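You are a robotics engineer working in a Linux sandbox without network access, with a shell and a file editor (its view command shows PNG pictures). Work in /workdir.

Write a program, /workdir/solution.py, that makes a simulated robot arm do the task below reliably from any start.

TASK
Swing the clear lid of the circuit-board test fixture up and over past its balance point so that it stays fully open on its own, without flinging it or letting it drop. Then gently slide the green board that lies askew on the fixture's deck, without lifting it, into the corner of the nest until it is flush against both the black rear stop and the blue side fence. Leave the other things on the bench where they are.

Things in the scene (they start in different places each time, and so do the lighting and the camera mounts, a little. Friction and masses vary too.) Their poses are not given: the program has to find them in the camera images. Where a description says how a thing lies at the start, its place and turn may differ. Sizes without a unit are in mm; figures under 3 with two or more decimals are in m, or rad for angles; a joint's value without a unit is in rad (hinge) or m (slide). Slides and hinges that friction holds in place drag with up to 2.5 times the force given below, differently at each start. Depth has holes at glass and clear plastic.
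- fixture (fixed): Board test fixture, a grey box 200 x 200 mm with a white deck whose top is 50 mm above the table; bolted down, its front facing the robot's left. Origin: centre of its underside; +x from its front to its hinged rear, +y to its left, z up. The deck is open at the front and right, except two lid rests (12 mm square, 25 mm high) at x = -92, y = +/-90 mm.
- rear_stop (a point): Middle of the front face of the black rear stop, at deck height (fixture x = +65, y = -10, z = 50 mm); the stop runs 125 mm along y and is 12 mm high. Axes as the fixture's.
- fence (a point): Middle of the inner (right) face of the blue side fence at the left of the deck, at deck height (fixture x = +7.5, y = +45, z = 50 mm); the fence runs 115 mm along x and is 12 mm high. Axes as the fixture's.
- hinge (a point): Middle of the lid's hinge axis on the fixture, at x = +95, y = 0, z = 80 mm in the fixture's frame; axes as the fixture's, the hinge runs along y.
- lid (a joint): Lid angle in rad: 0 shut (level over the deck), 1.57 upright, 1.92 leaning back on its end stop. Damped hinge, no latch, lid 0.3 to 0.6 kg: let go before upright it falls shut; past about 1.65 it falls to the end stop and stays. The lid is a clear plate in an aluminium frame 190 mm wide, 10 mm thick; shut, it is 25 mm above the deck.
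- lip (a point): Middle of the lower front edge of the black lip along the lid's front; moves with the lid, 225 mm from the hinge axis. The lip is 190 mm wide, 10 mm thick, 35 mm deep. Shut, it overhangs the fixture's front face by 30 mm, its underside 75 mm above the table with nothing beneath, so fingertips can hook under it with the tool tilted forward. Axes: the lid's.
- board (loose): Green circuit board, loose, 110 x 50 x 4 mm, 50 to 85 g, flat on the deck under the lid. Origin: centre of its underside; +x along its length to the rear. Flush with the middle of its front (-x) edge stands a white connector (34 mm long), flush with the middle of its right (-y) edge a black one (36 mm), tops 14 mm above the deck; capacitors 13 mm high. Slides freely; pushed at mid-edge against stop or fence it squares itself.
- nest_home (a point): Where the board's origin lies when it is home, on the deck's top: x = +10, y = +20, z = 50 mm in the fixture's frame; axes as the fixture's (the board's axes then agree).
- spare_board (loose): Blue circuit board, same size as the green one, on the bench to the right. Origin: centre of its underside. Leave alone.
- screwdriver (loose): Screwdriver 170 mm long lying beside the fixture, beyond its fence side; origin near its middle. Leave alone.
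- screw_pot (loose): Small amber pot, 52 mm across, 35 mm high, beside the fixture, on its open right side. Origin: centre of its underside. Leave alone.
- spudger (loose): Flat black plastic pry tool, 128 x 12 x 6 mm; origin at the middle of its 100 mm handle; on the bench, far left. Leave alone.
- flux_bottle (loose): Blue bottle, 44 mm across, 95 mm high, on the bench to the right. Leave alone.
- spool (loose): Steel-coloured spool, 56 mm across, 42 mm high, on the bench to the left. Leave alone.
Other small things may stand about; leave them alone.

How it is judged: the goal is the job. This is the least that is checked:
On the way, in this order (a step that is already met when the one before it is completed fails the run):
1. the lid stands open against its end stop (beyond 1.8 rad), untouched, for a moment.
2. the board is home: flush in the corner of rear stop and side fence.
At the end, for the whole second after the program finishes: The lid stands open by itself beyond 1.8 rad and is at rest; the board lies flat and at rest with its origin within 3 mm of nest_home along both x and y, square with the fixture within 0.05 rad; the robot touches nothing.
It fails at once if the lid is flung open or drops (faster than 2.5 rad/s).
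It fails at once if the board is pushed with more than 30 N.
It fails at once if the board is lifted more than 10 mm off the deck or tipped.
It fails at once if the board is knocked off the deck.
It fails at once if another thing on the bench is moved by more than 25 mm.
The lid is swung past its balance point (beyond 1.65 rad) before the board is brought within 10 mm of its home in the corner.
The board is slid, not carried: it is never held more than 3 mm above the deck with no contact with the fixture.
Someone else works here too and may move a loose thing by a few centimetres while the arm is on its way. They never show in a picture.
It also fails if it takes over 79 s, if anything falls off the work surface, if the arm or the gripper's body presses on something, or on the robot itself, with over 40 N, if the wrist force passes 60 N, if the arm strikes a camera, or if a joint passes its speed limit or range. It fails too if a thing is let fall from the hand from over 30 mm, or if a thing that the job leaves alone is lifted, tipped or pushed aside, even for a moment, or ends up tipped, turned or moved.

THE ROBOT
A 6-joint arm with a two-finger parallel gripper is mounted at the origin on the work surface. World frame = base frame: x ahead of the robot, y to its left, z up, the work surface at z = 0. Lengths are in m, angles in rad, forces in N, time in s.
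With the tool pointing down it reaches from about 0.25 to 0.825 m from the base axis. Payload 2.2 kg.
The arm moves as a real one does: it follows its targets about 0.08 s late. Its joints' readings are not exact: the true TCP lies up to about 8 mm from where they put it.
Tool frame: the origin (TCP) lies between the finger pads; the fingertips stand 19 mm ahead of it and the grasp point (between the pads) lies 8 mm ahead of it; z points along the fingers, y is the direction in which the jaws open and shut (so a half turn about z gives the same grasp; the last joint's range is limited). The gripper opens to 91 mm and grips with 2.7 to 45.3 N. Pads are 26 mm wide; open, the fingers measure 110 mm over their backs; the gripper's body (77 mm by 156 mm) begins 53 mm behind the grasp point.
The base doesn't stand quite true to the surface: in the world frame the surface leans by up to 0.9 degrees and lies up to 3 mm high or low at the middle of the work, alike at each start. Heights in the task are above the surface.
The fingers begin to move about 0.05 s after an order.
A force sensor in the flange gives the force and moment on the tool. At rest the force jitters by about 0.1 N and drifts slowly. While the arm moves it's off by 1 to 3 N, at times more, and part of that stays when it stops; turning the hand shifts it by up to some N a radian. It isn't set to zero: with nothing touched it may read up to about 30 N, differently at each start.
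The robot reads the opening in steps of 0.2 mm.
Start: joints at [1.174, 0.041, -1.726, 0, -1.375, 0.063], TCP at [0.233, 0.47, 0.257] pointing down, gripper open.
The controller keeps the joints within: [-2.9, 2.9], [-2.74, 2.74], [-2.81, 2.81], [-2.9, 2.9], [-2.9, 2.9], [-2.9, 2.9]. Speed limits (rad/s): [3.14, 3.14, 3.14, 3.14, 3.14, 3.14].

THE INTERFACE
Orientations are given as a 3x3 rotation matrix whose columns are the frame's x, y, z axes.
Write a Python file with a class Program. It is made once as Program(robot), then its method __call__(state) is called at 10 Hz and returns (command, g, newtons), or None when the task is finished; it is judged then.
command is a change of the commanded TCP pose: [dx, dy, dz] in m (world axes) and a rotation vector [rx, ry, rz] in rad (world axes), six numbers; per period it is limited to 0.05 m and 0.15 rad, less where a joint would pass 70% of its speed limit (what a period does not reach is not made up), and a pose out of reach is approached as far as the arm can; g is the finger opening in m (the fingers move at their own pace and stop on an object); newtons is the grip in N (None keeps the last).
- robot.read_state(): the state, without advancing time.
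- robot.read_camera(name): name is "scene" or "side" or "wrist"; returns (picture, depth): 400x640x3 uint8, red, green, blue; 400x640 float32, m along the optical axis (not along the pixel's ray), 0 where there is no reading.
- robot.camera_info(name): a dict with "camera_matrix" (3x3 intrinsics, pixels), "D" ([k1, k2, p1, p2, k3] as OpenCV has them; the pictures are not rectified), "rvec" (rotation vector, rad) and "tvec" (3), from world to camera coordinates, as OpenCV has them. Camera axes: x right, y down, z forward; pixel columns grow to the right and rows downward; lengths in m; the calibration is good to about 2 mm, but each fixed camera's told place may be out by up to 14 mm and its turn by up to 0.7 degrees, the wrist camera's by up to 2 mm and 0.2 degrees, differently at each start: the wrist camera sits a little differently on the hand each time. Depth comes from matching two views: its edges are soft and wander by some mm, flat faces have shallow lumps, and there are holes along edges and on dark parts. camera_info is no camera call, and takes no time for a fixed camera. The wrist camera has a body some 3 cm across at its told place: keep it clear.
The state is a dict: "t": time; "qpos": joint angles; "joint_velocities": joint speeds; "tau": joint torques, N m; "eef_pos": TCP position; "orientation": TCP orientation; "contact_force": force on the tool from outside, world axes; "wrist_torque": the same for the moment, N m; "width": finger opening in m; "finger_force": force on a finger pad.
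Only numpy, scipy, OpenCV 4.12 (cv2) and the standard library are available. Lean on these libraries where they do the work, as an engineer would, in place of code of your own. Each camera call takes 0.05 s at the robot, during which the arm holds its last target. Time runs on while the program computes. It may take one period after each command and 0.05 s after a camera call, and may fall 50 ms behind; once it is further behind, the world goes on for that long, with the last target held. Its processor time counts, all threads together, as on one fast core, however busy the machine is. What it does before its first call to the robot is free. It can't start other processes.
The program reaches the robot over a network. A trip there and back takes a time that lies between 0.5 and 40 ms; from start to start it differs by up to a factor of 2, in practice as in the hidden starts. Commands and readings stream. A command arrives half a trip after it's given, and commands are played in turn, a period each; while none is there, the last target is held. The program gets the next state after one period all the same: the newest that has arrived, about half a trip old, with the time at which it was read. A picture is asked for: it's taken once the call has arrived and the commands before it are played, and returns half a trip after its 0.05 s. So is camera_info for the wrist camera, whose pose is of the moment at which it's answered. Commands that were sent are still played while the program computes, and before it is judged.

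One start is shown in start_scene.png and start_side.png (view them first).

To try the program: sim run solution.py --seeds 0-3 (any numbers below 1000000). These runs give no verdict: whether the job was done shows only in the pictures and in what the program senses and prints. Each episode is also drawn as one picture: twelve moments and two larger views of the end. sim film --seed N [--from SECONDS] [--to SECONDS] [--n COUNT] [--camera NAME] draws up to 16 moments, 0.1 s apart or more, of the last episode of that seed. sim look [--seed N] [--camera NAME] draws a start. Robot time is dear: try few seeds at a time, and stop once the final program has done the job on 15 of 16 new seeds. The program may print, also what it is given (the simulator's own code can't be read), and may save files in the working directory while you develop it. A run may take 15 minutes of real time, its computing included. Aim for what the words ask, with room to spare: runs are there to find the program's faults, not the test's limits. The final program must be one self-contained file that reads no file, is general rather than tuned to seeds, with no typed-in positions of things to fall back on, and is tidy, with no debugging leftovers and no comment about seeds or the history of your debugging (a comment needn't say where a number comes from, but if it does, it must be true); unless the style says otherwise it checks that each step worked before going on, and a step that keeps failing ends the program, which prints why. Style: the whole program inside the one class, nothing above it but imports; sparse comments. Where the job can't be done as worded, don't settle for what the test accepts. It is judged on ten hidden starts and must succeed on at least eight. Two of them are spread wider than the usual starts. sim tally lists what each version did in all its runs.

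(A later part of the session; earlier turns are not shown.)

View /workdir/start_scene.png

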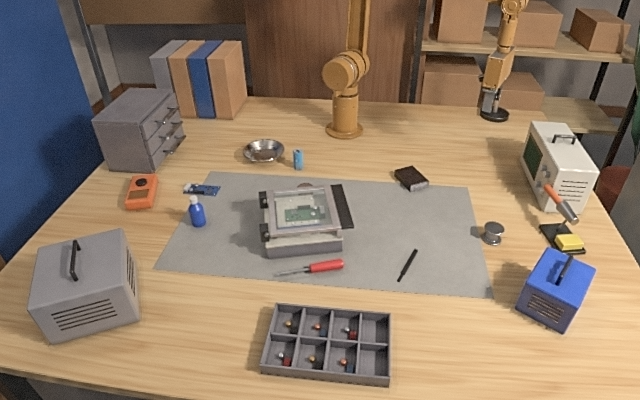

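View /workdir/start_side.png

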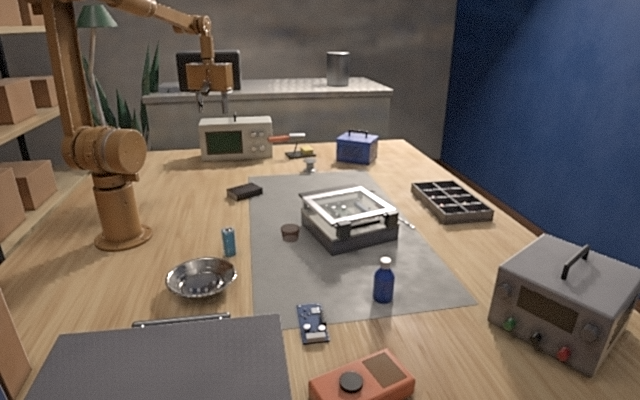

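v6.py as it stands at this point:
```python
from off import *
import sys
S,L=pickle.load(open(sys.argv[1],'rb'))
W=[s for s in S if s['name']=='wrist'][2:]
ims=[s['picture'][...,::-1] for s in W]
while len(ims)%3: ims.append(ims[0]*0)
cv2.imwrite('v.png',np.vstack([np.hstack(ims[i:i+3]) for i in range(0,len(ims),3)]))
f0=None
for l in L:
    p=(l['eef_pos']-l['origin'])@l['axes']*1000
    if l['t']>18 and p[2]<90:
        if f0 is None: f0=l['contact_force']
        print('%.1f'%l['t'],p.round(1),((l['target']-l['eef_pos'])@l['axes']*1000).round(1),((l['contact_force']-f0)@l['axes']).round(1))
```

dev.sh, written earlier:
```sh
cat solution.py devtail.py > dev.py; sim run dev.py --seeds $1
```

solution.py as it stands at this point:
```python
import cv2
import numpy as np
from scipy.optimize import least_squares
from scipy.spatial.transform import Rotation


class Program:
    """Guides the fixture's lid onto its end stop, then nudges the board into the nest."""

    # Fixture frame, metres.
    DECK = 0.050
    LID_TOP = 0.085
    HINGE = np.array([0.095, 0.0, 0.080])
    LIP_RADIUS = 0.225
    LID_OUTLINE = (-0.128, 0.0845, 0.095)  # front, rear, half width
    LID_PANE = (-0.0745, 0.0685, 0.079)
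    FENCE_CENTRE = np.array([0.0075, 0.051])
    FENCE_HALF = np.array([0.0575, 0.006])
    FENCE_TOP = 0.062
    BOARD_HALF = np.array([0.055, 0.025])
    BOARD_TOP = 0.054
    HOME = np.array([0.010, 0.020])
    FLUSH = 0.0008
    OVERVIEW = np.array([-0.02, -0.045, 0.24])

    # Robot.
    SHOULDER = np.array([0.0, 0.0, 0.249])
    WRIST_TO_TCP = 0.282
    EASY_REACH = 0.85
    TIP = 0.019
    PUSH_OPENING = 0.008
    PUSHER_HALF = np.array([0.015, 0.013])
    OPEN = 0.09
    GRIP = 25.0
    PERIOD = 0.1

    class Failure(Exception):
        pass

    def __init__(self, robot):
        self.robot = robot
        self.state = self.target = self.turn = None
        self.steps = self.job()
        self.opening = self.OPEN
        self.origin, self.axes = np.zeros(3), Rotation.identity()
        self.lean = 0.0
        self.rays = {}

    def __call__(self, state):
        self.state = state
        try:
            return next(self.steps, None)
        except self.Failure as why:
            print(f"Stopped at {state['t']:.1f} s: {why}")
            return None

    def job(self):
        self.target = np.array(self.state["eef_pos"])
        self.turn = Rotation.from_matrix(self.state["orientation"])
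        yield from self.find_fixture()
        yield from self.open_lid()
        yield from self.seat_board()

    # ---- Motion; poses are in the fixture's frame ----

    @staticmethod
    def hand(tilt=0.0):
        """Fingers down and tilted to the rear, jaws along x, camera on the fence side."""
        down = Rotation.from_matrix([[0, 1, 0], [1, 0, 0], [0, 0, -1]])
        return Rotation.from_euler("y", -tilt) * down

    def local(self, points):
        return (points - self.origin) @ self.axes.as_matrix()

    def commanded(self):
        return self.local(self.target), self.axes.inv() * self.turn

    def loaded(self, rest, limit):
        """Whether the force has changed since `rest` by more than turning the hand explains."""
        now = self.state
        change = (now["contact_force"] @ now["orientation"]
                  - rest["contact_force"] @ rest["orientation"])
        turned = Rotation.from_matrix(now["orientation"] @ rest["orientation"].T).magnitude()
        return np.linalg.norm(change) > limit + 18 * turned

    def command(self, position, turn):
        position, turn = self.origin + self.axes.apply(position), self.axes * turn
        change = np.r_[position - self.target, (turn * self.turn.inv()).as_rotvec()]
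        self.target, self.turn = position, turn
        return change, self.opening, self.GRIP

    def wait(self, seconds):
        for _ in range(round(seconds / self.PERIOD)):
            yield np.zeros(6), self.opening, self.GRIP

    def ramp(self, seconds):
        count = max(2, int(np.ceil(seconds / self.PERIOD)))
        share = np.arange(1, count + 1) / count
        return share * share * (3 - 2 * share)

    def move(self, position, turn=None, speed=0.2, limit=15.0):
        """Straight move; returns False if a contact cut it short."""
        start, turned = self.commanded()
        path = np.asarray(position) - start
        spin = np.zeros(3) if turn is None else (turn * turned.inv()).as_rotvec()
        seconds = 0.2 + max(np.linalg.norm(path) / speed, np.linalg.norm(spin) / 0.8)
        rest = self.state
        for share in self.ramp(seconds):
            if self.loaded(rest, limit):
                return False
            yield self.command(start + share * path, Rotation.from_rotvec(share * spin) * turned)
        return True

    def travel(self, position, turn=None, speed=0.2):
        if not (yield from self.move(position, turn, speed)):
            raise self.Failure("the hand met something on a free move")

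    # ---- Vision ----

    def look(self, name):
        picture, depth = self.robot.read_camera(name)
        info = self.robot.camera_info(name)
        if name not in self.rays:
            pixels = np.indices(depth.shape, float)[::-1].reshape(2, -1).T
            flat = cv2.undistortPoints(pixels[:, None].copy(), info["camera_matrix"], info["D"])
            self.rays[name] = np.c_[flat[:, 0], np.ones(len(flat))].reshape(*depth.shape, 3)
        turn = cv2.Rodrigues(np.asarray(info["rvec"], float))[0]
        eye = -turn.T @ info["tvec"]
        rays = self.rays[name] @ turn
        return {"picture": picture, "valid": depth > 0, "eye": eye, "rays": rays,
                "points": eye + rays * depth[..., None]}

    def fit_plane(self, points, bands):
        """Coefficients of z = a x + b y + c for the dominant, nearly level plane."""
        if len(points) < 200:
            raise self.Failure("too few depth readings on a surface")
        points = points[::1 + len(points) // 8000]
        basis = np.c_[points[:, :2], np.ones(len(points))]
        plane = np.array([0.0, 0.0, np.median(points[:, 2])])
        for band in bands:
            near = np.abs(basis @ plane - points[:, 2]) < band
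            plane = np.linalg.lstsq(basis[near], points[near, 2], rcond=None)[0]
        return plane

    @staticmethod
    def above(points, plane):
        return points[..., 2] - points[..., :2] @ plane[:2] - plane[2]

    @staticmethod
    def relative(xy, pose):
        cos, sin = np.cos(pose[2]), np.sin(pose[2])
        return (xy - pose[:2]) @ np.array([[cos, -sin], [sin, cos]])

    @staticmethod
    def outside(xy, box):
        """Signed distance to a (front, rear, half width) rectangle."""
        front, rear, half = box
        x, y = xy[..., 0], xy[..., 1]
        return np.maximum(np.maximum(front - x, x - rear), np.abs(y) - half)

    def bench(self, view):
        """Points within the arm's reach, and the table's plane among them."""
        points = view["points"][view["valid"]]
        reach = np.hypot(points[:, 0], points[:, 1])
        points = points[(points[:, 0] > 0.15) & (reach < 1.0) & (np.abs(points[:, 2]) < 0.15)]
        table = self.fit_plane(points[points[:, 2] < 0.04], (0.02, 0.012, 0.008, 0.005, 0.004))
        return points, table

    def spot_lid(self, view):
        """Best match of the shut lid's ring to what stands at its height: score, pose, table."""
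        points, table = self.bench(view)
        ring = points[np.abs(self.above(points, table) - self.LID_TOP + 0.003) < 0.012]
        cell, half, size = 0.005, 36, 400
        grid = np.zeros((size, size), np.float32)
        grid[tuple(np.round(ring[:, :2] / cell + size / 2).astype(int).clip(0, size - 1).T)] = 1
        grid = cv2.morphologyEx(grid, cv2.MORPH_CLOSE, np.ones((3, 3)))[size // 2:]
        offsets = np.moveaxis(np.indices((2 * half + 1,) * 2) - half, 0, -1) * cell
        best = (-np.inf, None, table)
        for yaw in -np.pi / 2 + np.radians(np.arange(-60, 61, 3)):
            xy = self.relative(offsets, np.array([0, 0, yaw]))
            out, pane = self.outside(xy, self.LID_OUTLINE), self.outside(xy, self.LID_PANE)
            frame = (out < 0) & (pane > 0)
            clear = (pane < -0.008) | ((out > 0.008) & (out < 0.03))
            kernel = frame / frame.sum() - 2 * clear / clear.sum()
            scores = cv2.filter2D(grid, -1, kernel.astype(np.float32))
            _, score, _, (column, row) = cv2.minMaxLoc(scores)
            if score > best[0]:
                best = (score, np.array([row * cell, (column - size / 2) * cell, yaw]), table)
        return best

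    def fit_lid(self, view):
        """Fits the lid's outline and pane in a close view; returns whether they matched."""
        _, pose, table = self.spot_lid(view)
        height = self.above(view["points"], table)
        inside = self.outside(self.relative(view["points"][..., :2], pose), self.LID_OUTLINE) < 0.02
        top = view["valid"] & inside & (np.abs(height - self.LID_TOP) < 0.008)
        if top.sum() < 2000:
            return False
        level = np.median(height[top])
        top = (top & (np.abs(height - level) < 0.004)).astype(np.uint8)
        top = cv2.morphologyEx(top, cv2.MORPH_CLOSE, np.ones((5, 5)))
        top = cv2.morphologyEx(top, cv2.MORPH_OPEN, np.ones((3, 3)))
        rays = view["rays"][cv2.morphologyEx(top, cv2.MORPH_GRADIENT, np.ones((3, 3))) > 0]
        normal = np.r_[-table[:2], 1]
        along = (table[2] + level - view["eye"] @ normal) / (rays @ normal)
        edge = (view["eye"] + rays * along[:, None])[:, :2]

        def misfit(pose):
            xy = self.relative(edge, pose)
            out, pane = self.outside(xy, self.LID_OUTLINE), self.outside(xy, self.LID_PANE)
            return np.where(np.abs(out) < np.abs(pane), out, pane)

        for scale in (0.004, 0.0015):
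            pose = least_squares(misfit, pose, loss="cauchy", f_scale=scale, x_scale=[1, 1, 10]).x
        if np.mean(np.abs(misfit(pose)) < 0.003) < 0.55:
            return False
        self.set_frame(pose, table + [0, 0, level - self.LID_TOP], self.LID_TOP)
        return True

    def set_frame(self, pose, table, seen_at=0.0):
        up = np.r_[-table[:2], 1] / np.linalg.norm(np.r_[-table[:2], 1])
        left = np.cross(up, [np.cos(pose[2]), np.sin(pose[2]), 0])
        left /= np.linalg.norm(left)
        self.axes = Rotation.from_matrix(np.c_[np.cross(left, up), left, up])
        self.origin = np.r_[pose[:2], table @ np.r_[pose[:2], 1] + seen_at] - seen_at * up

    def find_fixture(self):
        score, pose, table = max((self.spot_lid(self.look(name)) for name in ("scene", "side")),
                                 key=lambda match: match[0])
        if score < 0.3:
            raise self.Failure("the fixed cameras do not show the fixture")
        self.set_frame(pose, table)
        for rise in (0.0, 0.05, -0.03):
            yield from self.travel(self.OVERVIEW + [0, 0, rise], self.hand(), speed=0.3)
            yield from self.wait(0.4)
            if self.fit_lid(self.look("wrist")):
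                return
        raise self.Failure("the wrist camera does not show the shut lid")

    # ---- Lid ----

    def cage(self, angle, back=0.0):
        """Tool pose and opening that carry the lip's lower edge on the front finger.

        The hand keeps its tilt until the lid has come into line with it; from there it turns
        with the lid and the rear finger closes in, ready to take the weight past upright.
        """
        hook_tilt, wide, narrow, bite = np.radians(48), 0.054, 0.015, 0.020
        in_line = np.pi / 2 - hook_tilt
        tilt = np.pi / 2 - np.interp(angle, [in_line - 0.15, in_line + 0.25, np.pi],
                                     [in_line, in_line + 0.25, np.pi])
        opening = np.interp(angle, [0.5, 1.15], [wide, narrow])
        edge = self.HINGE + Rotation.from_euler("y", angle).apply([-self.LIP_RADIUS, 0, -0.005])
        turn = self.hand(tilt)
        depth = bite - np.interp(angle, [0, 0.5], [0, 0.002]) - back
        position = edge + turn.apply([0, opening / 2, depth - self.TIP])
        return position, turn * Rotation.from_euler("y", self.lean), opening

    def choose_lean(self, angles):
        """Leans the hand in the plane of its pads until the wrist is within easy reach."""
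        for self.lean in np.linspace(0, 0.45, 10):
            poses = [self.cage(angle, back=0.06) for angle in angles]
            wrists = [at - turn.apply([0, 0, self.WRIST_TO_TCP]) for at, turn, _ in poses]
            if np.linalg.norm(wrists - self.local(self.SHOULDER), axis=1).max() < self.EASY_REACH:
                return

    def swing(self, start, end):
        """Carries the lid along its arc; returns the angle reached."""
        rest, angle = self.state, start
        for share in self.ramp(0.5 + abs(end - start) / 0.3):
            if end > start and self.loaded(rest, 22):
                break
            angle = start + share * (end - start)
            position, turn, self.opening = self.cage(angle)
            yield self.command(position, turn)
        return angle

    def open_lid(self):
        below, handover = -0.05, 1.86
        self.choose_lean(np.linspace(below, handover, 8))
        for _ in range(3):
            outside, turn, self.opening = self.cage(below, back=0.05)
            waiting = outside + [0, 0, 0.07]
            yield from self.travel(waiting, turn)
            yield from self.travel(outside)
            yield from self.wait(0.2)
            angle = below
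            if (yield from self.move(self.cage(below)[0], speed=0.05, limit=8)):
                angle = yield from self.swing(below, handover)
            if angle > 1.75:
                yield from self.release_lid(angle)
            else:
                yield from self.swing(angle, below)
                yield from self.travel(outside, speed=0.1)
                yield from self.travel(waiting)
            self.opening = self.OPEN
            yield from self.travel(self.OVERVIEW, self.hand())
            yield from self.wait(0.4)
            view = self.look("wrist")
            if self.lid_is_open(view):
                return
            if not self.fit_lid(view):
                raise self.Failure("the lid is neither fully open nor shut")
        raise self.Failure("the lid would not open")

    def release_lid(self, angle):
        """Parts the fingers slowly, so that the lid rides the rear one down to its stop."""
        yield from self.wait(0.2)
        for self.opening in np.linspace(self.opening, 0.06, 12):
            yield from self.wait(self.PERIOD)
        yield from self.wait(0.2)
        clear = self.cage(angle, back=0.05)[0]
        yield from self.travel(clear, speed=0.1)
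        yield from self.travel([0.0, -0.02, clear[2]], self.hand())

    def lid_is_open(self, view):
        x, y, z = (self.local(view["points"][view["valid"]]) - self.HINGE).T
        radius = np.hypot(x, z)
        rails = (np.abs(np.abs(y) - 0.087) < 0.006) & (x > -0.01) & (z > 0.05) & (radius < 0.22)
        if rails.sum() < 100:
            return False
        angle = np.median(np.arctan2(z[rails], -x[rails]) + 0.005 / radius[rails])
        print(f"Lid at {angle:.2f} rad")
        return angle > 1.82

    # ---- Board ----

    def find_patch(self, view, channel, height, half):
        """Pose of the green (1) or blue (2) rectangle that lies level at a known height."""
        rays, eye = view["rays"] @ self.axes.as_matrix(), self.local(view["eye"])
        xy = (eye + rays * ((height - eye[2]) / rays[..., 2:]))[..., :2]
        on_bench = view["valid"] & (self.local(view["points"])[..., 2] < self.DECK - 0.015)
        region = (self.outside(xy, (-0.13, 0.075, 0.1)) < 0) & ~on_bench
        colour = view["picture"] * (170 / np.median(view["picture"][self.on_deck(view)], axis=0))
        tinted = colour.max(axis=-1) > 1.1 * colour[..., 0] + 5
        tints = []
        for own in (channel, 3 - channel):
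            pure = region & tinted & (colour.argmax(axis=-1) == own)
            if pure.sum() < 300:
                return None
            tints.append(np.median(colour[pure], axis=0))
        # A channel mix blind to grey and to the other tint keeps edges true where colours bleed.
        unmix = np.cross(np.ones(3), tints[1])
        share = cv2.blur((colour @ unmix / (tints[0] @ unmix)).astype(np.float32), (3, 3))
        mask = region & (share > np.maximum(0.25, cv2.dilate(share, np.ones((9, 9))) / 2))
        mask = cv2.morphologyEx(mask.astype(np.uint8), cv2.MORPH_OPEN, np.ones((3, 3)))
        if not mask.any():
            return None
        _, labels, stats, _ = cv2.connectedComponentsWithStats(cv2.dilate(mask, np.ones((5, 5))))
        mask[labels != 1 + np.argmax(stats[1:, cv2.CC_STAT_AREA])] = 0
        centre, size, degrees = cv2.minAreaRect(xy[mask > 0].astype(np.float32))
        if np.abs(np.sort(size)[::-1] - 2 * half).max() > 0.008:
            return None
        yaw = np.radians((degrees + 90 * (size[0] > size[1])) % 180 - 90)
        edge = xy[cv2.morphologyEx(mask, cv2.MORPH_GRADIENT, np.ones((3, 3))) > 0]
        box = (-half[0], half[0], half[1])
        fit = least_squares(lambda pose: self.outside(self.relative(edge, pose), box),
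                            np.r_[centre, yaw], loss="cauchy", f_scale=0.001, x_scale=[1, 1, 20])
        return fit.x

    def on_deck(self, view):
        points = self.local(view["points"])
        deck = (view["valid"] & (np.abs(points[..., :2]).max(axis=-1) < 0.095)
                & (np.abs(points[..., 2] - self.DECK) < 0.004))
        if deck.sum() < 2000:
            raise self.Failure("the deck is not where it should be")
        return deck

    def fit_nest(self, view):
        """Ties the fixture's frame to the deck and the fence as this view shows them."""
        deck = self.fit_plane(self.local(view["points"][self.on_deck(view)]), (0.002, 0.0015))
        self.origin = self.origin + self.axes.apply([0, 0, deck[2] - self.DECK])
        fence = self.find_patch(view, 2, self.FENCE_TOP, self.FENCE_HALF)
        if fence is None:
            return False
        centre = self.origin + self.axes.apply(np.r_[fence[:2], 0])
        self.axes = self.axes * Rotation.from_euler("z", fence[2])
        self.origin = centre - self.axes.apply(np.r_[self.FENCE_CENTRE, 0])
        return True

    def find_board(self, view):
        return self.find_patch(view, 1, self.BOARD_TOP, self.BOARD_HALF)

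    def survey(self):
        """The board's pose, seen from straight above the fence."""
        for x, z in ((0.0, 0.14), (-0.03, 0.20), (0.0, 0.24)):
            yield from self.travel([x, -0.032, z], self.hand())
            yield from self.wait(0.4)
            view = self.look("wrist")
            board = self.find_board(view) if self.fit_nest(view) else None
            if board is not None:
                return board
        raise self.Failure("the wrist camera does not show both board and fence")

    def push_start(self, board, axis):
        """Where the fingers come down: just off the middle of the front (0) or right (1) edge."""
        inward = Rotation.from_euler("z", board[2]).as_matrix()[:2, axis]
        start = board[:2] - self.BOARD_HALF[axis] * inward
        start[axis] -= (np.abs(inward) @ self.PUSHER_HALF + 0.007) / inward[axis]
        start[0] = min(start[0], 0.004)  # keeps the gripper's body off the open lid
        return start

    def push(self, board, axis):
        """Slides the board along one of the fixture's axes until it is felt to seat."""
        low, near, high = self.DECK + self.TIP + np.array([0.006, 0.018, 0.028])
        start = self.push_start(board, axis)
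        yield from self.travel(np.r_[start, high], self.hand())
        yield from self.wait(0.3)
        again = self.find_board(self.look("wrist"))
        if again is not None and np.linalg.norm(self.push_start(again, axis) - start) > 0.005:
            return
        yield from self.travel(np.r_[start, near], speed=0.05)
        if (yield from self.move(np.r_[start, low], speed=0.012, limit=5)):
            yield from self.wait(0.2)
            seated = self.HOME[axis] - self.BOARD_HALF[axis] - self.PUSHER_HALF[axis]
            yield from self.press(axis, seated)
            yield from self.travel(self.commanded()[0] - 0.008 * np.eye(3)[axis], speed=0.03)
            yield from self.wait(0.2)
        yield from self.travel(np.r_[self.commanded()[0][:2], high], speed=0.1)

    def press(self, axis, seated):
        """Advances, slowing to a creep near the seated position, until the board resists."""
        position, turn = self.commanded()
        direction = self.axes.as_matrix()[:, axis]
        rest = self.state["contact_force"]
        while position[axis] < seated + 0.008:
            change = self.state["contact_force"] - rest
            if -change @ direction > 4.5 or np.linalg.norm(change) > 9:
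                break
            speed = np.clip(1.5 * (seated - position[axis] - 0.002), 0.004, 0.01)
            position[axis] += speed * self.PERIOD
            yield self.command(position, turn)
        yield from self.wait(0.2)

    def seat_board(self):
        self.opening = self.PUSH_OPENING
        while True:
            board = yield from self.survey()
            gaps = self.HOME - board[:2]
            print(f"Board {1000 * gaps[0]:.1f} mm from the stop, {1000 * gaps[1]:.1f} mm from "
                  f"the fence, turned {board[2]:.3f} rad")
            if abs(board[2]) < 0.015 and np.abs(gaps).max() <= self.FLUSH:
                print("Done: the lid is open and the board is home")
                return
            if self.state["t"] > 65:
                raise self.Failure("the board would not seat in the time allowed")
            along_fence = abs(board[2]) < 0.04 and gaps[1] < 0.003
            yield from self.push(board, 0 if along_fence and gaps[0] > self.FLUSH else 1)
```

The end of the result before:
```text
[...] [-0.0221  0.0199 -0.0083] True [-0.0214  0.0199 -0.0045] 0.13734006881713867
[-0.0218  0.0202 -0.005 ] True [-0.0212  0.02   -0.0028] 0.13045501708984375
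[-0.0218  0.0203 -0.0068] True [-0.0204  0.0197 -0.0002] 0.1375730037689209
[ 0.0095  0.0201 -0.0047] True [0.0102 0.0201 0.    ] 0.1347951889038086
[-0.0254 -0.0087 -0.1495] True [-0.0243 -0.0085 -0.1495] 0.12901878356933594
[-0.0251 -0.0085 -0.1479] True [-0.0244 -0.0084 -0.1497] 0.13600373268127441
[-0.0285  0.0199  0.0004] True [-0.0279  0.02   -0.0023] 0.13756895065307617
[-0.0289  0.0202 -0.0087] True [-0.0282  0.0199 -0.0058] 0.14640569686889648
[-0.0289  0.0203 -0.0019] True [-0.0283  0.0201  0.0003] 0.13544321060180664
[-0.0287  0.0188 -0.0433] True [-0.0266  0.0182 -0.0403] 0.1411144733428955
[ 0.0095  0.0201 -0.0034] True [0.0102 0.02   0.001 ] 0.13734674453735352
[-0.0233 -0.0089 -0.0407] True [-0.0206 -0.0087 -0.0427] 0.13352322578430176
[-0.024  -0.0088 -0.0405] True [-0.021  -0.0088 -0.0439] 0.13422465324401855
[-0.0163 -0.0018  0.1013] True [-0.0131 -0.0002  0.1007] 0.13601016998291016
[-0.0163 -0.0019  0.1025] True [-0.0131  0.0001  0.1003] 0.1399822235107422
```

```bash
cd /workdir; python3 - <<'E'
s=open('solution.py').read()
def rep(a,b):
    global s
    assert s.count(a)==1,a
    s=s.replace(a,b)
a=s.index("    def push(self");b=s.index("    def press(")
s=s[:a]+'''    def push(self, board, axis, recheck):
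        """Slides the board along one of the fixture's axes; False if it has moved meanwhile."""
        low, near, high = self.DECK + self.TIP + np.array([0.006, 0.018, 0.028])
        start = self.push_start(board, axis)
        yield from self.travel(np.r_[start, high], self.hand())
        yield from self.wait(0.3)
        if recheck:
            again = self.find_board(self.look("wrist"))
            if again is None or (np.abs(again - board) > [0.004, 0.004, 0.1]).any():
                return False
        yield from self.travel(np.r_[start, near], speed=0.05)
        if (yield from self.move(np.r_[start, low], speed=0.012, limit=5)):
            yield from self.wait(0.2)
            yield from self.press(axis)
            yield from self.travel(self.commanded()[0] - 0.008 * np.eye(3)[axis], speed=0.03)
            yield from self.wait(0.2)
        yield from self.move(np.r_[self.commanded()[0][:2], high], speed=0.1, limit=np.inf)
        return True

'''+s[b:]
rep('''yield from self.travel(self.commanded()[0] - 0.008 * np.eye(3)[axis], speed=0.03)''','''backed_off = self.commanded()[0] - 0.008 * np.eye(3)[axis]
            yield from self.move(backed_off, speed=0.03, limit=np.inf)''')
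rep("def press(self, axis, seated):","def press(self, axis):")
rep('''        direction = self.axes''','''        seated = self.HOME[axis] - self.BOARD_HALF[axis] - self.PUSHER_HALF[axis]
        direction = self.axes''')
rep('''        while True:
''','''        pushed = True
        while True:
''')
rep('''            yield from self.push(board, 0 if along_fence and gaps[0] > self.FLUSH else 1)
''','''            axis = 0 if along_fence and gaps[0] > self.FLUSH else 1
            pushed = yield from self.push(board, axis, recheck=pushed)
''')
open('solution.py','w').write(s)
E
bash dev.sh 15-18
```

```text
seed 15: ran (73.06 s, 2.13 s of it while the program computed)
  peaks (forces smoothed over 0.04 s; joint_speed as a share of its limit): {'wrist_N': 10.0, 'joint_speed': 0.29}
  printed:
    Lid at 1.92 rad
    Board 26.5 mm from the stop, 33.3 mm from the fence, turned -0.068 rad
    Board 28.5 mm from the stop, 1.9 mm from the fence, turned -0.035 rad
    Board -0.5 mm from the stop, 2.5 mm from the fence, turned 0.004 rad
    Board -0.5 mm from the stop, 2.6 mm from the fence, turned 0.007 rad
    Board -0.4 mm from the stop, 2.9 mm from the fence, turned 0.012 rad
    Board -0.4 mm from the stop, 3.0 mm from the fence, turned 0.006 rad
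    Board -0.5 mm from the stop, 2.8 mm from the fence, turned 0.010 rad
    Stopped at 71.5 s: the board would not seat in the time allowed
    /workdir/data/r_984_503.pkl fixture [ 0.5025 -0.0553 -0.0002] [  -0.7301   -0.8571 -105.707 ] lean 0.0
seed 16: ran (72.78 s, 2.17 s of it while the program computed)
  peaks (forces smoothed over 0.04 s; joint_speed as a share of its limit): {'wrist_N': 8.42, 'joint_speed': 0.25}
  printed:
    Lid at 1.92 rad
    Board 26.0 mm from the stop, 35.4 mm from the fence, turned 0.154 rad
    Board 21.6 mm from the stop, 1.4 mm from the fence, turned -0.020 rad
    Board -0.5 mm from the stop, 1.4 mm from the fence, turned 0.006 rad
    Board -0.4 mm from the stop, 3.2 mm from the fence, turned -0.005 rad
    Board -0.4 mm from the stop, 2.3 mm from the fence, turned 0.027 rad
    Board -0.4 mm from the stop, 1.5 mm from the fence, turned 0.020 rad
    Board -0.5 mm from the stop, 1.8 mm from the fence, turned 0.033 rad
    Stopped at 71.2 s: the board would not seat in the time allowed
    /workdir/data/r_42_661.pkl fixture [ 0.6614  0.0332 -0.0035] [ -0.9046  -0.9469 -95.2759] lean 0.0
seed 17: ran (43.17 s, 1.34 s of it while the program computed)
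  peaks (forces smoothed over 0.04 s; joint_speed as a share of its limit): {'wrist_N': 8.84, 'joint_speed': 0.3}
  printed:
    Lid at 1.92 rad
    Board 32.6 mm from the stop, 29.3 mm from the fence, turned 0.047 rad
    Board 31.6 mm from the stop, 0.0 mm from the fence, turned -0.002 rad
    Board -0.2 mm from the stop, 0.4 mm from the fence, turned -0.003 rad
    Done: the lid is open and the board is home
    /workdir/data/r_95_578.pkl fixture [ 0.5779 -0.156  -0.0008] [ -0.9035  -0.8355 -94.5983] lean 0.0
seed 18: ran (41.39 s, 1.3 s of it while the program computed)
  peaks (forces smoothed over 0.04 s; joint_speed as a share of its limit): {'wrist_N': 8.7, 'joint_speed': 0.27}
  printed:
    Lid at 1.92 rad
    Board 20.4 mm from the stop, 26.2 mm from the fence, turned 0.035 rad
    Board 19.3 mm from the stop, 0.3 mm from the fence, turned -0.005 rad
    Board -0.4 mm from the stop, 0.5 mm from the fence, turned 0.004 rad
    Done: the lid is open and the board is home
    /workdir/data/r_959_562.pkl fixture [ 0.5625  0.0796 -0.0017] [  -0.5      -1.0323 -104.4154] lean 0.0
seed 15 drawn, picture: /workdir/pics/film_13_15.png
seed 16 drawn, picture: /workdir/pics/film_13_16.png
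seed 17 drawn, picture: /workdir/pics/film_13_17.png
seed 18 drawn, picture: /workdir/pics/film_13_18.png
4 run
```

```bash
cd /workdir; python3 v6.py data/r_984_503.pkl | awk '$1<33 || ($1>42 && $1<52)'
```

View /workdir/v.png

```text
21.5 [-19.1 -58.4  89.5] [ 0.9 -0.8 -3.4] [0. 0. 0.]
21.6 [-19.  -58.8  88.2] [ 0.8 -0.4 -3.1] [-0.  -0.   0.4]
21.7 [-19.  -58.9  87.5] [ 0.8 -0.4 -3.6] [ 0.2 -0.1  0.4]
21.8 [-19.  -59.   86.4] [ 0.8 -0.2 -3.9] [ 0.2 -0.7  0.4]
21.9 [-19.  -59.1  85. ] [ 0.8 -0.1 -4. ] [-0.2 -0.  -0.1]
22.0 [-19.  -59.2  83.5] [ 0.7 -0.  -4. ] [ 0.  -0.9 -0.1]
22.1 [-19.  -59.2  81.9] [ 0.8 -0.  -3.8] [ 0.1 -0.2  0.4]
22.2 [-19.  -59.3  80.4] [ 0.8  0.  -3.5] [ 0.7 -0.2  0.4]
22.3 [-19.  -59.3  79. ] [ 0.8  0.  -3.1] [ 0.6 -0.1  0.6]
22.4 [-19.  -59.3  77.8] [ 0.8  0.1 -2.5] [0.4 0.1 0.8]
22.5 [-19.  -59.3  76.8] [ 0.8  0.1 -1.8] [0.  0.  0.8]
22.6 [-19.1 -59.3  76.1] [ 0.8  0.1 -1.1] [ 0.2 -0.1  0.8]
22.7 [-18.8 -59.3  75.8] [ 0.6  0.  -0.8] [ 0.3 -0.3  0.3]
22.8 [-18.6 -59.2  75.8] [ 0.4  1.  -0.8] [-0.1 -0.4  0.2]
22.9 [-18.6 -59.2  75.8] [ 0.3  1.9 -0.8] [ 0.2 -0.6  0.7]
23.0 [-18.2 -59.4  74.9] [0.  3.2 0.1] [ 0.3 -0.   0.9]
23.1 [-17.8 -59.8  73.7] [-0.4  4.6  1.3] [-0.3 -0.5  0.1]
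23.2 [-17.4 -60.1  72.6] [-0.8  5.9  2.4] [-0.1 -0.6  0. ]
23.3 [-17.5 -58.3  73.2] [-0.8  5.   1.8] [-0.3 -0.9 -0.4]
23.4 [-17.9 -55.8  74.4] [-0.3  3.5  0.6] [-0.2 -0.7 -0.5]
23.5 [-18.2 -53.9  75.1] [-0.   2.7 -0.1] [-0.3 -0.4  0. ]
23.6 [-18.3 -52.5  75.4] [ 0.1  2.3 -0.4] [ 0.2 -0.7  0. ]
23.7 [-18.4 -51.3  75.6] [ 0.2  2.1 -0.6] [ 0.7 -0.6  0.3]
23.8 [-18.5 -50.1  75.7] [ 0.2  1.9 -0.7] [ 0.6 -0.8  0.2]
23.9 [-18.5 -49.   75.8] [ 0.3  1.8 -0.8] [ 0.4 -0.8 -0.1]
24.0 [-18.5 -47.9  75.8] [ 0.3  1.7 -0.8] [ 0.1 -0.5  0.1]
24.1 [-18.6 -46.8  75.8] [ 0.3  1.6 -0.8] [ 0.1 -0.8 -0.3]
24.2 [-18.6 -45.8  75.8] [ 0.3  1.5 -0.8] [ 0.3 -0.4  0.1]
24.3 [-18.6 -44.7  75.8] [ 0.4  1.5 -0.8] [ 0.4 -1.  -0. ]
24.4 [-18.6 -43.7  75.8] [ 0.4  1.5 -0.8] [ 0.2 -1.3  0.2]
24.5 [-18.6 -42.7  75.8] [ 0.4  1.4 -0.8] [ 0.  -0.9  0.1]
24.6 [-18.6 -41.8  75.9] [ 0.3  1.6 -0.9] [-0.  -0.7  0.4]
24.7 [-18.5 -41.   75.9] [ 0.3  1.7 -0.9] [-0.1 -0.6  0.3]
24.8 [-18.5 -40.1  75.9] [ 0.3  1.8 -0.9] [-0.1 -0.7 -0.2]
24.9 [-18.5 -39.1  75.9] [ 0.3  1.8 -0.9] [ 0.  -0.4  0.1]
25.0 [-18.5 -38.1  75.9] [ 0.3  1.9 -0.9] [ 0.2 -0.5  0.5]
25.1 [-18.5 -37.1  75.9] [ 0.3  1.9 -0.9] [-0.  -0.5  0.7]
25.2 [-18.5 -36.2  75.9] [ 0.2  1.9 -0.9] [ 0.2 -0.7 -0. ]
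25.3 [-18.5 -35.2  75.8] [ 0.2  1.9 -0.8] [-0.2 -0.6  0.3]
25.4 [-18.5 -34.2  75.8] [ 0.2  1.9 -0.8] [ 0.3 -1.   0.2]
25.5 [-18.5 -33.2  75.8] [ 0.2  1.9 -0.8] [-0.2 -0.6  0.5]
25.6 [-18.5 -32.2  75.8] [ 0.2  1.9 -0.8] [ 0.2 -0.5  0.7]
25.7 [-18.5 -31.2  75.8] [ 0.3  1.9 -0.8] [ 0.1 -0.8  0.2]
25.8 [-18.5 -30.2  75.8] [ 0.3  1.9 -0.8] [ 0.3 -0.7  0.2]
25.9 [-18.5 -29.2  75.8] [ 0.3  1.9 -0.8] [ 0.3 -0.9  0.2]
26.0 [-18.5 -28.2  75.8] [ 0.3  1.9 -0.8] [ 0.  -0.9  0.1]
26.1 [-18.5 -27.2  75.8] [ 0.3  1.9 -0.8] [ 0.3 -0.8  0.6]
26.2 [-18.5 -26.2  75.8] [ 0.3  1.7 -0.8] [ 0.2 -0.6  0.3]
26.3 [-18.5 -25.3  75.8] [ 0.3  1.4 -0.8] [-0.  -0.8  0.3]
26.4 [-18.5 -24.4  75.8] [ 0.3  1.2 -0.8] [-0.  -0.7  0.2]
26.5 [-18.5 -23.8  75.8] [ 0.3  1.  -0.8] [ 0.3 -0.5  0.3]
26.6 [-18.5 -23.2  75.8] [ 0.3  0.8 -0.8] [ 0.2 -0.5  0.7]
26.7 [-18.5 -22.7  75.8] [ 0.3  0.7 -0.8] [ 0.3 -0.8  0.6]
26.8 [-18.5 -22.3  75.8] [ 0.3  0.7 -0.8] [ 0.1 -0.5  0.5]
26.9 [-18.5 -21.9  75.8] [ 0.3  0.7 -0.8] [ 0.1 -0.2  0.7]
27.0 [-18.5 -21.5  75.8] [ 0.3  0.7 -0.8] [ 0.  -0.2  0.3]
27.1 [-18.5 -21.1  75.8] [ 0.3  0.7 -0.8] [ 0.2 -0.7  0.2]
27.2 [-18.7 -20.8  75.8] [ 0.5  0.8 -0.8] [ 0.2 -0.4  0.8]
27.3 [-18.7 -20.4  75.8] [ 0.5  0.8 -0.8] [-0.  -0.6  0.7]
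27.4 [-18.7 -20.   75.8] [ 0.5  0.8 -0.8] [ 0.3 -0.5  0.6]
27.5 [-18.7 -19.6  75.8] [ 0.5  0.8 -0.8] [ 0.2 -1.2  0.7]
27.6 [-18.7 -19.2  75.8] [ 0.5  0.8 -0.8] [-0.2 -0.7  0.5]
27.7 [-18.7 -19.   75.8] [ 0.5  1.1 -0.8] [ 0.  -2.3  1.8]
27.8 [-18.7 -19.   75.8] [ 0.5  1.4 -0.8] [-0.5 -4.   3.3]
27.9 [-18.7 -18.9  75.8] [ 0.5  1.4 -0.8] [-0.6 -6.6  5. ]
28.0 [-18.7 -18.9  75.8] [ 0.5  1.3 -0.8] [-0.4 -7.9  6.2]
28.1 [-18.7 -18.9  75.8] [ 0.5  0.5 -0.8] [-0.3 -8.   6.6]
28.2 [-18.7 -18.9  75.8] [ 0.5 -1.5 -0.8] [-0.4 -8.1  6.7]
28.3 [-18.7 -18.9  75.8] [ 0.5 -3.9 -0.8] [-0.5 -7.8  6.7]
28.4 [-18.7 -18.9  75.9] [ 0.5 -5.8 -0.9] [-0.5 -6.2  0.9]
28.5 [-18.5 -19.2  76.8] [ 0.3 -6.4 -1.8] [ 0.5  0.4 -0.2]
28.6 [-17.9 -21.4  77. ] [-0.4 -4.2 -2. ] [ 0.  -0.3  0.4]
28.7 [-17.3 -23.5  76.5] [-1.  -2.  -1.5] [ 0.1 -1.2  0.6]
28.8 [-17.5 -24.4  76.2] [-0.7 -1.1  1.1] [ 0.5 -0.3  0.6]
28.9 [-17.9 -24.9  76.2] [-0.3 -0.7  6.5] [-0.2 -0.5  0.2]
29.0 [-18.5 -24.5  77.8] [ 0.3 -1.1 11.5] [ 0.2 -0.1 -0.5]
29.1 [-18.3 -26.2  81.5] [ 0.   0.7 13.2] [ 0.7 -1.1  0.2]
29.2 [-17.7 -28.7  86.2] [-0.5  3.2 10.8] [ 1.2 -0.6  0.1]
32.4 [-97.   21.4  88.9] [ 1.  -1.4 -3.6] [ 0.2 -0.1  0.5]
32.5 [-96.7  20.9  87.9] [ 0.8 -0.8 -3.6] [ 0.3 -0.2  0.3]
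32.6 [-96.6  20.6  86.8] [ 0.7 -0.5 -3.7] [-0.3 -0.3  0.7]
32.7 [-96.5  20.3  85.5] [ 0.6 -0.3 -3.8] [ 0.6 -0.7  0.1]
32.8 [-96.5  20.2  84.1] [ 0.6 -0.2 -3.8] [ 0.  -0.2  0.6]
32.9 [-96.5  20.1  82.7] [ 0.5 -0.1 -3.7] [-0.6 -0.5  0.6]
43.4 [  3.4 -27.2  89.8] [ 0.6 -0.3 -3. ] [ 0.7 -0.9  0.6]
43.5 [  3.5 -27.5  88.1] [ 0.5 -0.  -1.8] [ 0.6 -0.3  0.2]
43.6 [  3.5 -27.5  87.7] [ 0.5 -0.1 -2.3] [ 0.3 -0.4  0.6]
43.7 [  3.4 -27.4  87.2] [ 0.6 -0.2 -3. ] [ 0.  -0.4  0.6]
43.8 [  3.4 -27.4  86.4] [ 0.6 -0.1 -3.3] [ 0.1 -0.9  0.7]
43.9 [  3.5 -27.4  85.2] [ 0.5 -0.1 -3.5] [ 0.  -0.4  0.4]
44.0 [  3.7 -27.4  84. ] [ 0.3 -0.1 -3.7] [ 0.  -0.3  0.1]
44.1 [  3.6 -27.4  82.6] [ 0.4 -0.1 -3.6] [-0.2  0.2  0.5]
44.2 [  3.6 -27.5  81.2] [ 0.4 -0.1 -3.5] [-0.3 -0.2  0.8]
44.3 [  3.6 -27.5  79.8] [ 0.4 -0.1 -3.2] [ 0.2 -0.4  0.3]
44.4 [  3.6 -27.5  78.6] [ 0.4 -0.  -2.8] [ 0.3 -0.4 -0.3]
44.5 [  3.6 -27.5  77.5] [ 0.4 -0.  -2.3] [ 0.2 -0.3 -0. ]
44.6 [  3.6 -27.5  76.6] [ 0.4 -0.  -1.6] [ 0.2 -0.2  0.5]
44.7 [  3.6 -27.5  76. ] [ 0.4 -0.  -1. ] [ 0.3 -0.2  0.4]
44.8 [  3.5 -27.5  75.8] [ 0.5 -0.  -0.8] [-0.  -0.1  0.4]
44.9 [  3.5 -27.5  75.8] [ 0.5  1.  -0.8] [ 0.4 -0.   0.5]
45.0 [  3.5 -27.5  75.8] [ 0.5  1.9 -0.8] [ 0.  -0.1  0.7]
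45.1 [  3.8 -27.8  74.9] [0.2 3.  0.1] [ 0.2 -0.   0.4]
45.2 [  4.2 -28.1  73.6] [-0.2  4.1  1.4] [-0.3 -0.5  0.3]
45.3 [  4.6 -28.4  72.6] [-0.6  5.   2.4] [ 0.7 -0.2  0.1]
45.4 [  4.4 -27.   73.1] [-0.4  4.1  1.9] [ 0.8 -0.3  1. ]
45.5 [  4.  -24.9  74.4] [-0.   2.4  0.6] [ 0.7 -0.5  0. ]
45.6 [  3.8 -23.5  75.1] [ 0.2  1.4 -0.1] [ 0.1  0.3 -0.2]
45.7 [  3.7 -22.6  75.4] [ 0.3  1.  -0.4] [ 0.2 -0.2  0.5]
45.8 [  3.6 -22.   75.6] [ 0.4  0.7 -0.6] [ 0.3 -0.3  0. ]
45.9 [  3.6 -21.4  75.7] [ 0.4  0.6 -0.7] [ 0.5 -0.1  0.1]
46.0 [  3.6 -20.9  75.7] [ 0.4  0.5 -0.7] [ 0.1 -0.2  0.2]
46.1 [  3.6 -20.4  75.8] [ 0.4  0.4 -0.8] [ 0.5 -0.2  0.5]
46.2 [  3.5 -20.   75.8] [ 0.5  0.3 -0.8] [0.1 0.  0.6]
46.3 [  3.5 -19.6  75.8] [ 0.5  0.3 -0.8] [-0.  -0.2 -0.2]
46.4 [  3.5 -19.1  75.8] [ 0.5  0.3 -0.8] [-0.4 -0.4 -0.1]
46.5 [  3.6 -19.   75.8] [ 0.4  0.6 -0.8] [-0.4 -0.4 -0.1]
46.6 [  3.6 -18.8  75.8] [ 0.4  0.7 -0.8] [ 0.1 -1.1  0.5]
46.7 [  3.6 -18.7  75.8] [ 0.4  1.1 -0.8] [-0.7 -2.7  1.9]
46.8 [  3.6 -18.7  75.8] [ 0.4  1.  -0.8] [-0.4 -4.6  3.1]
46.9 [  3.6 -18.6  75.8] [ 0.4  1.  -0.8] [-0.6 -6.6  5.1]
47.0 [  3.6 -18.6  75.8] [ 0.4  0.1 -0.8] [-0.8 -6.9  5.2]
47.1 [  3.6 -18.6  75.8] [ 0.4 -1.8 -0.8] [-0.4 -6.5  5.1]
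47.2 [  3.6 -18.6  75.8] [ 0.4 -4.2 -0.8] [-0.9 -6.7  5. ]
47.3 [  3.6 -18.6  75.9] [ 0.4 -6.2 -0.9] [-0.7 -5.6  0.4]
47.4 [  3.8 -19.1  76.8] [ 0.2 -6.6 -1.8] [0.2 0.2 0.5]
47.5 [  4.5 -21.8  77. ] [-0.5 -3.8 -2. ] [-0.5 -0.7  0.2]
47.6 [  5.  -23.8  76.5] [-1.  -1.8 -1.5] [ 0.4  0.  -0.1]
47.7 [  5.  -24.6  76.3] [-1. -1.  1.] [0.2 0.2 0.5]
47.8 [  4.6 -25.   76.2] [-0.6 -0.7  6.5] [ 0.5 -0.4  0.2]
47.9 [  4.  -24.5  77.8] [ 0.  -1.1 11.5] [-0.1 -0.4 -0.1]
48.0 [  4.1 -26.4  81.5] [-0.1  0.7 13.2] [-0.1 -1.   0.5]
48.1 [  4.6 -28.9  86.2] [-0.6  3.2 10.8] [-0.1 -0.8  0.2]
50.8 [  3.5 -27.7  89.6] [ 0.5 -0.  -2.8] [ 0.5 -0.2 -0.4]
50.9 [  3.5 -27.8  88. ] [ 0.5  0.1 -1.7] [ 0.1 -0.2  0.3]
51.0 [  3.5 -27.7  87.6] [ 0.5  0.  -2.2] [ 0.4 -0.1  0.3]
51.1 [  3.4 -27.5  87.3] [ 0.6 -0.2 -3. ] [ 0.8 -0.3  0.3]
51.2 [  3.4 -27.2  86.7] [ 0.6 -0.5 -3.6] [ 0.3 -0.2  0.7]
51.3 [  3.5 -27.7  85.2] [ 0.5 -0.  -3.5] [ 0.3 -0.   0. ]
51.4 [  3.5 -27.9  83.8] [ 0.5  0.2 -3.5] [ 0.2 -0.3  0.5]
51.5 [  3.4 -27.8  82.5] [ 0.6  0.1 -3.5] [ 0.  -0.4  0.3]
51.6 [  3.4 -27.7  81.1] [ 0.6  0.1 -3.4] [-0.  -0.9  0.1]
51.7 [  3.4 -27.7  79.8] [ 0.6  0.1 -3.2] [0.  0.1 0.4]
51.8 [  3.4 -27.7  78.5] [ 0.6  0.  -2.8] [ 0.1 -0.5  0.4]
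51.9 [  3.4 -27.7  77.5] [ 0.6  0.  -2.2] [ 0.2 -0.5  0.4]
```

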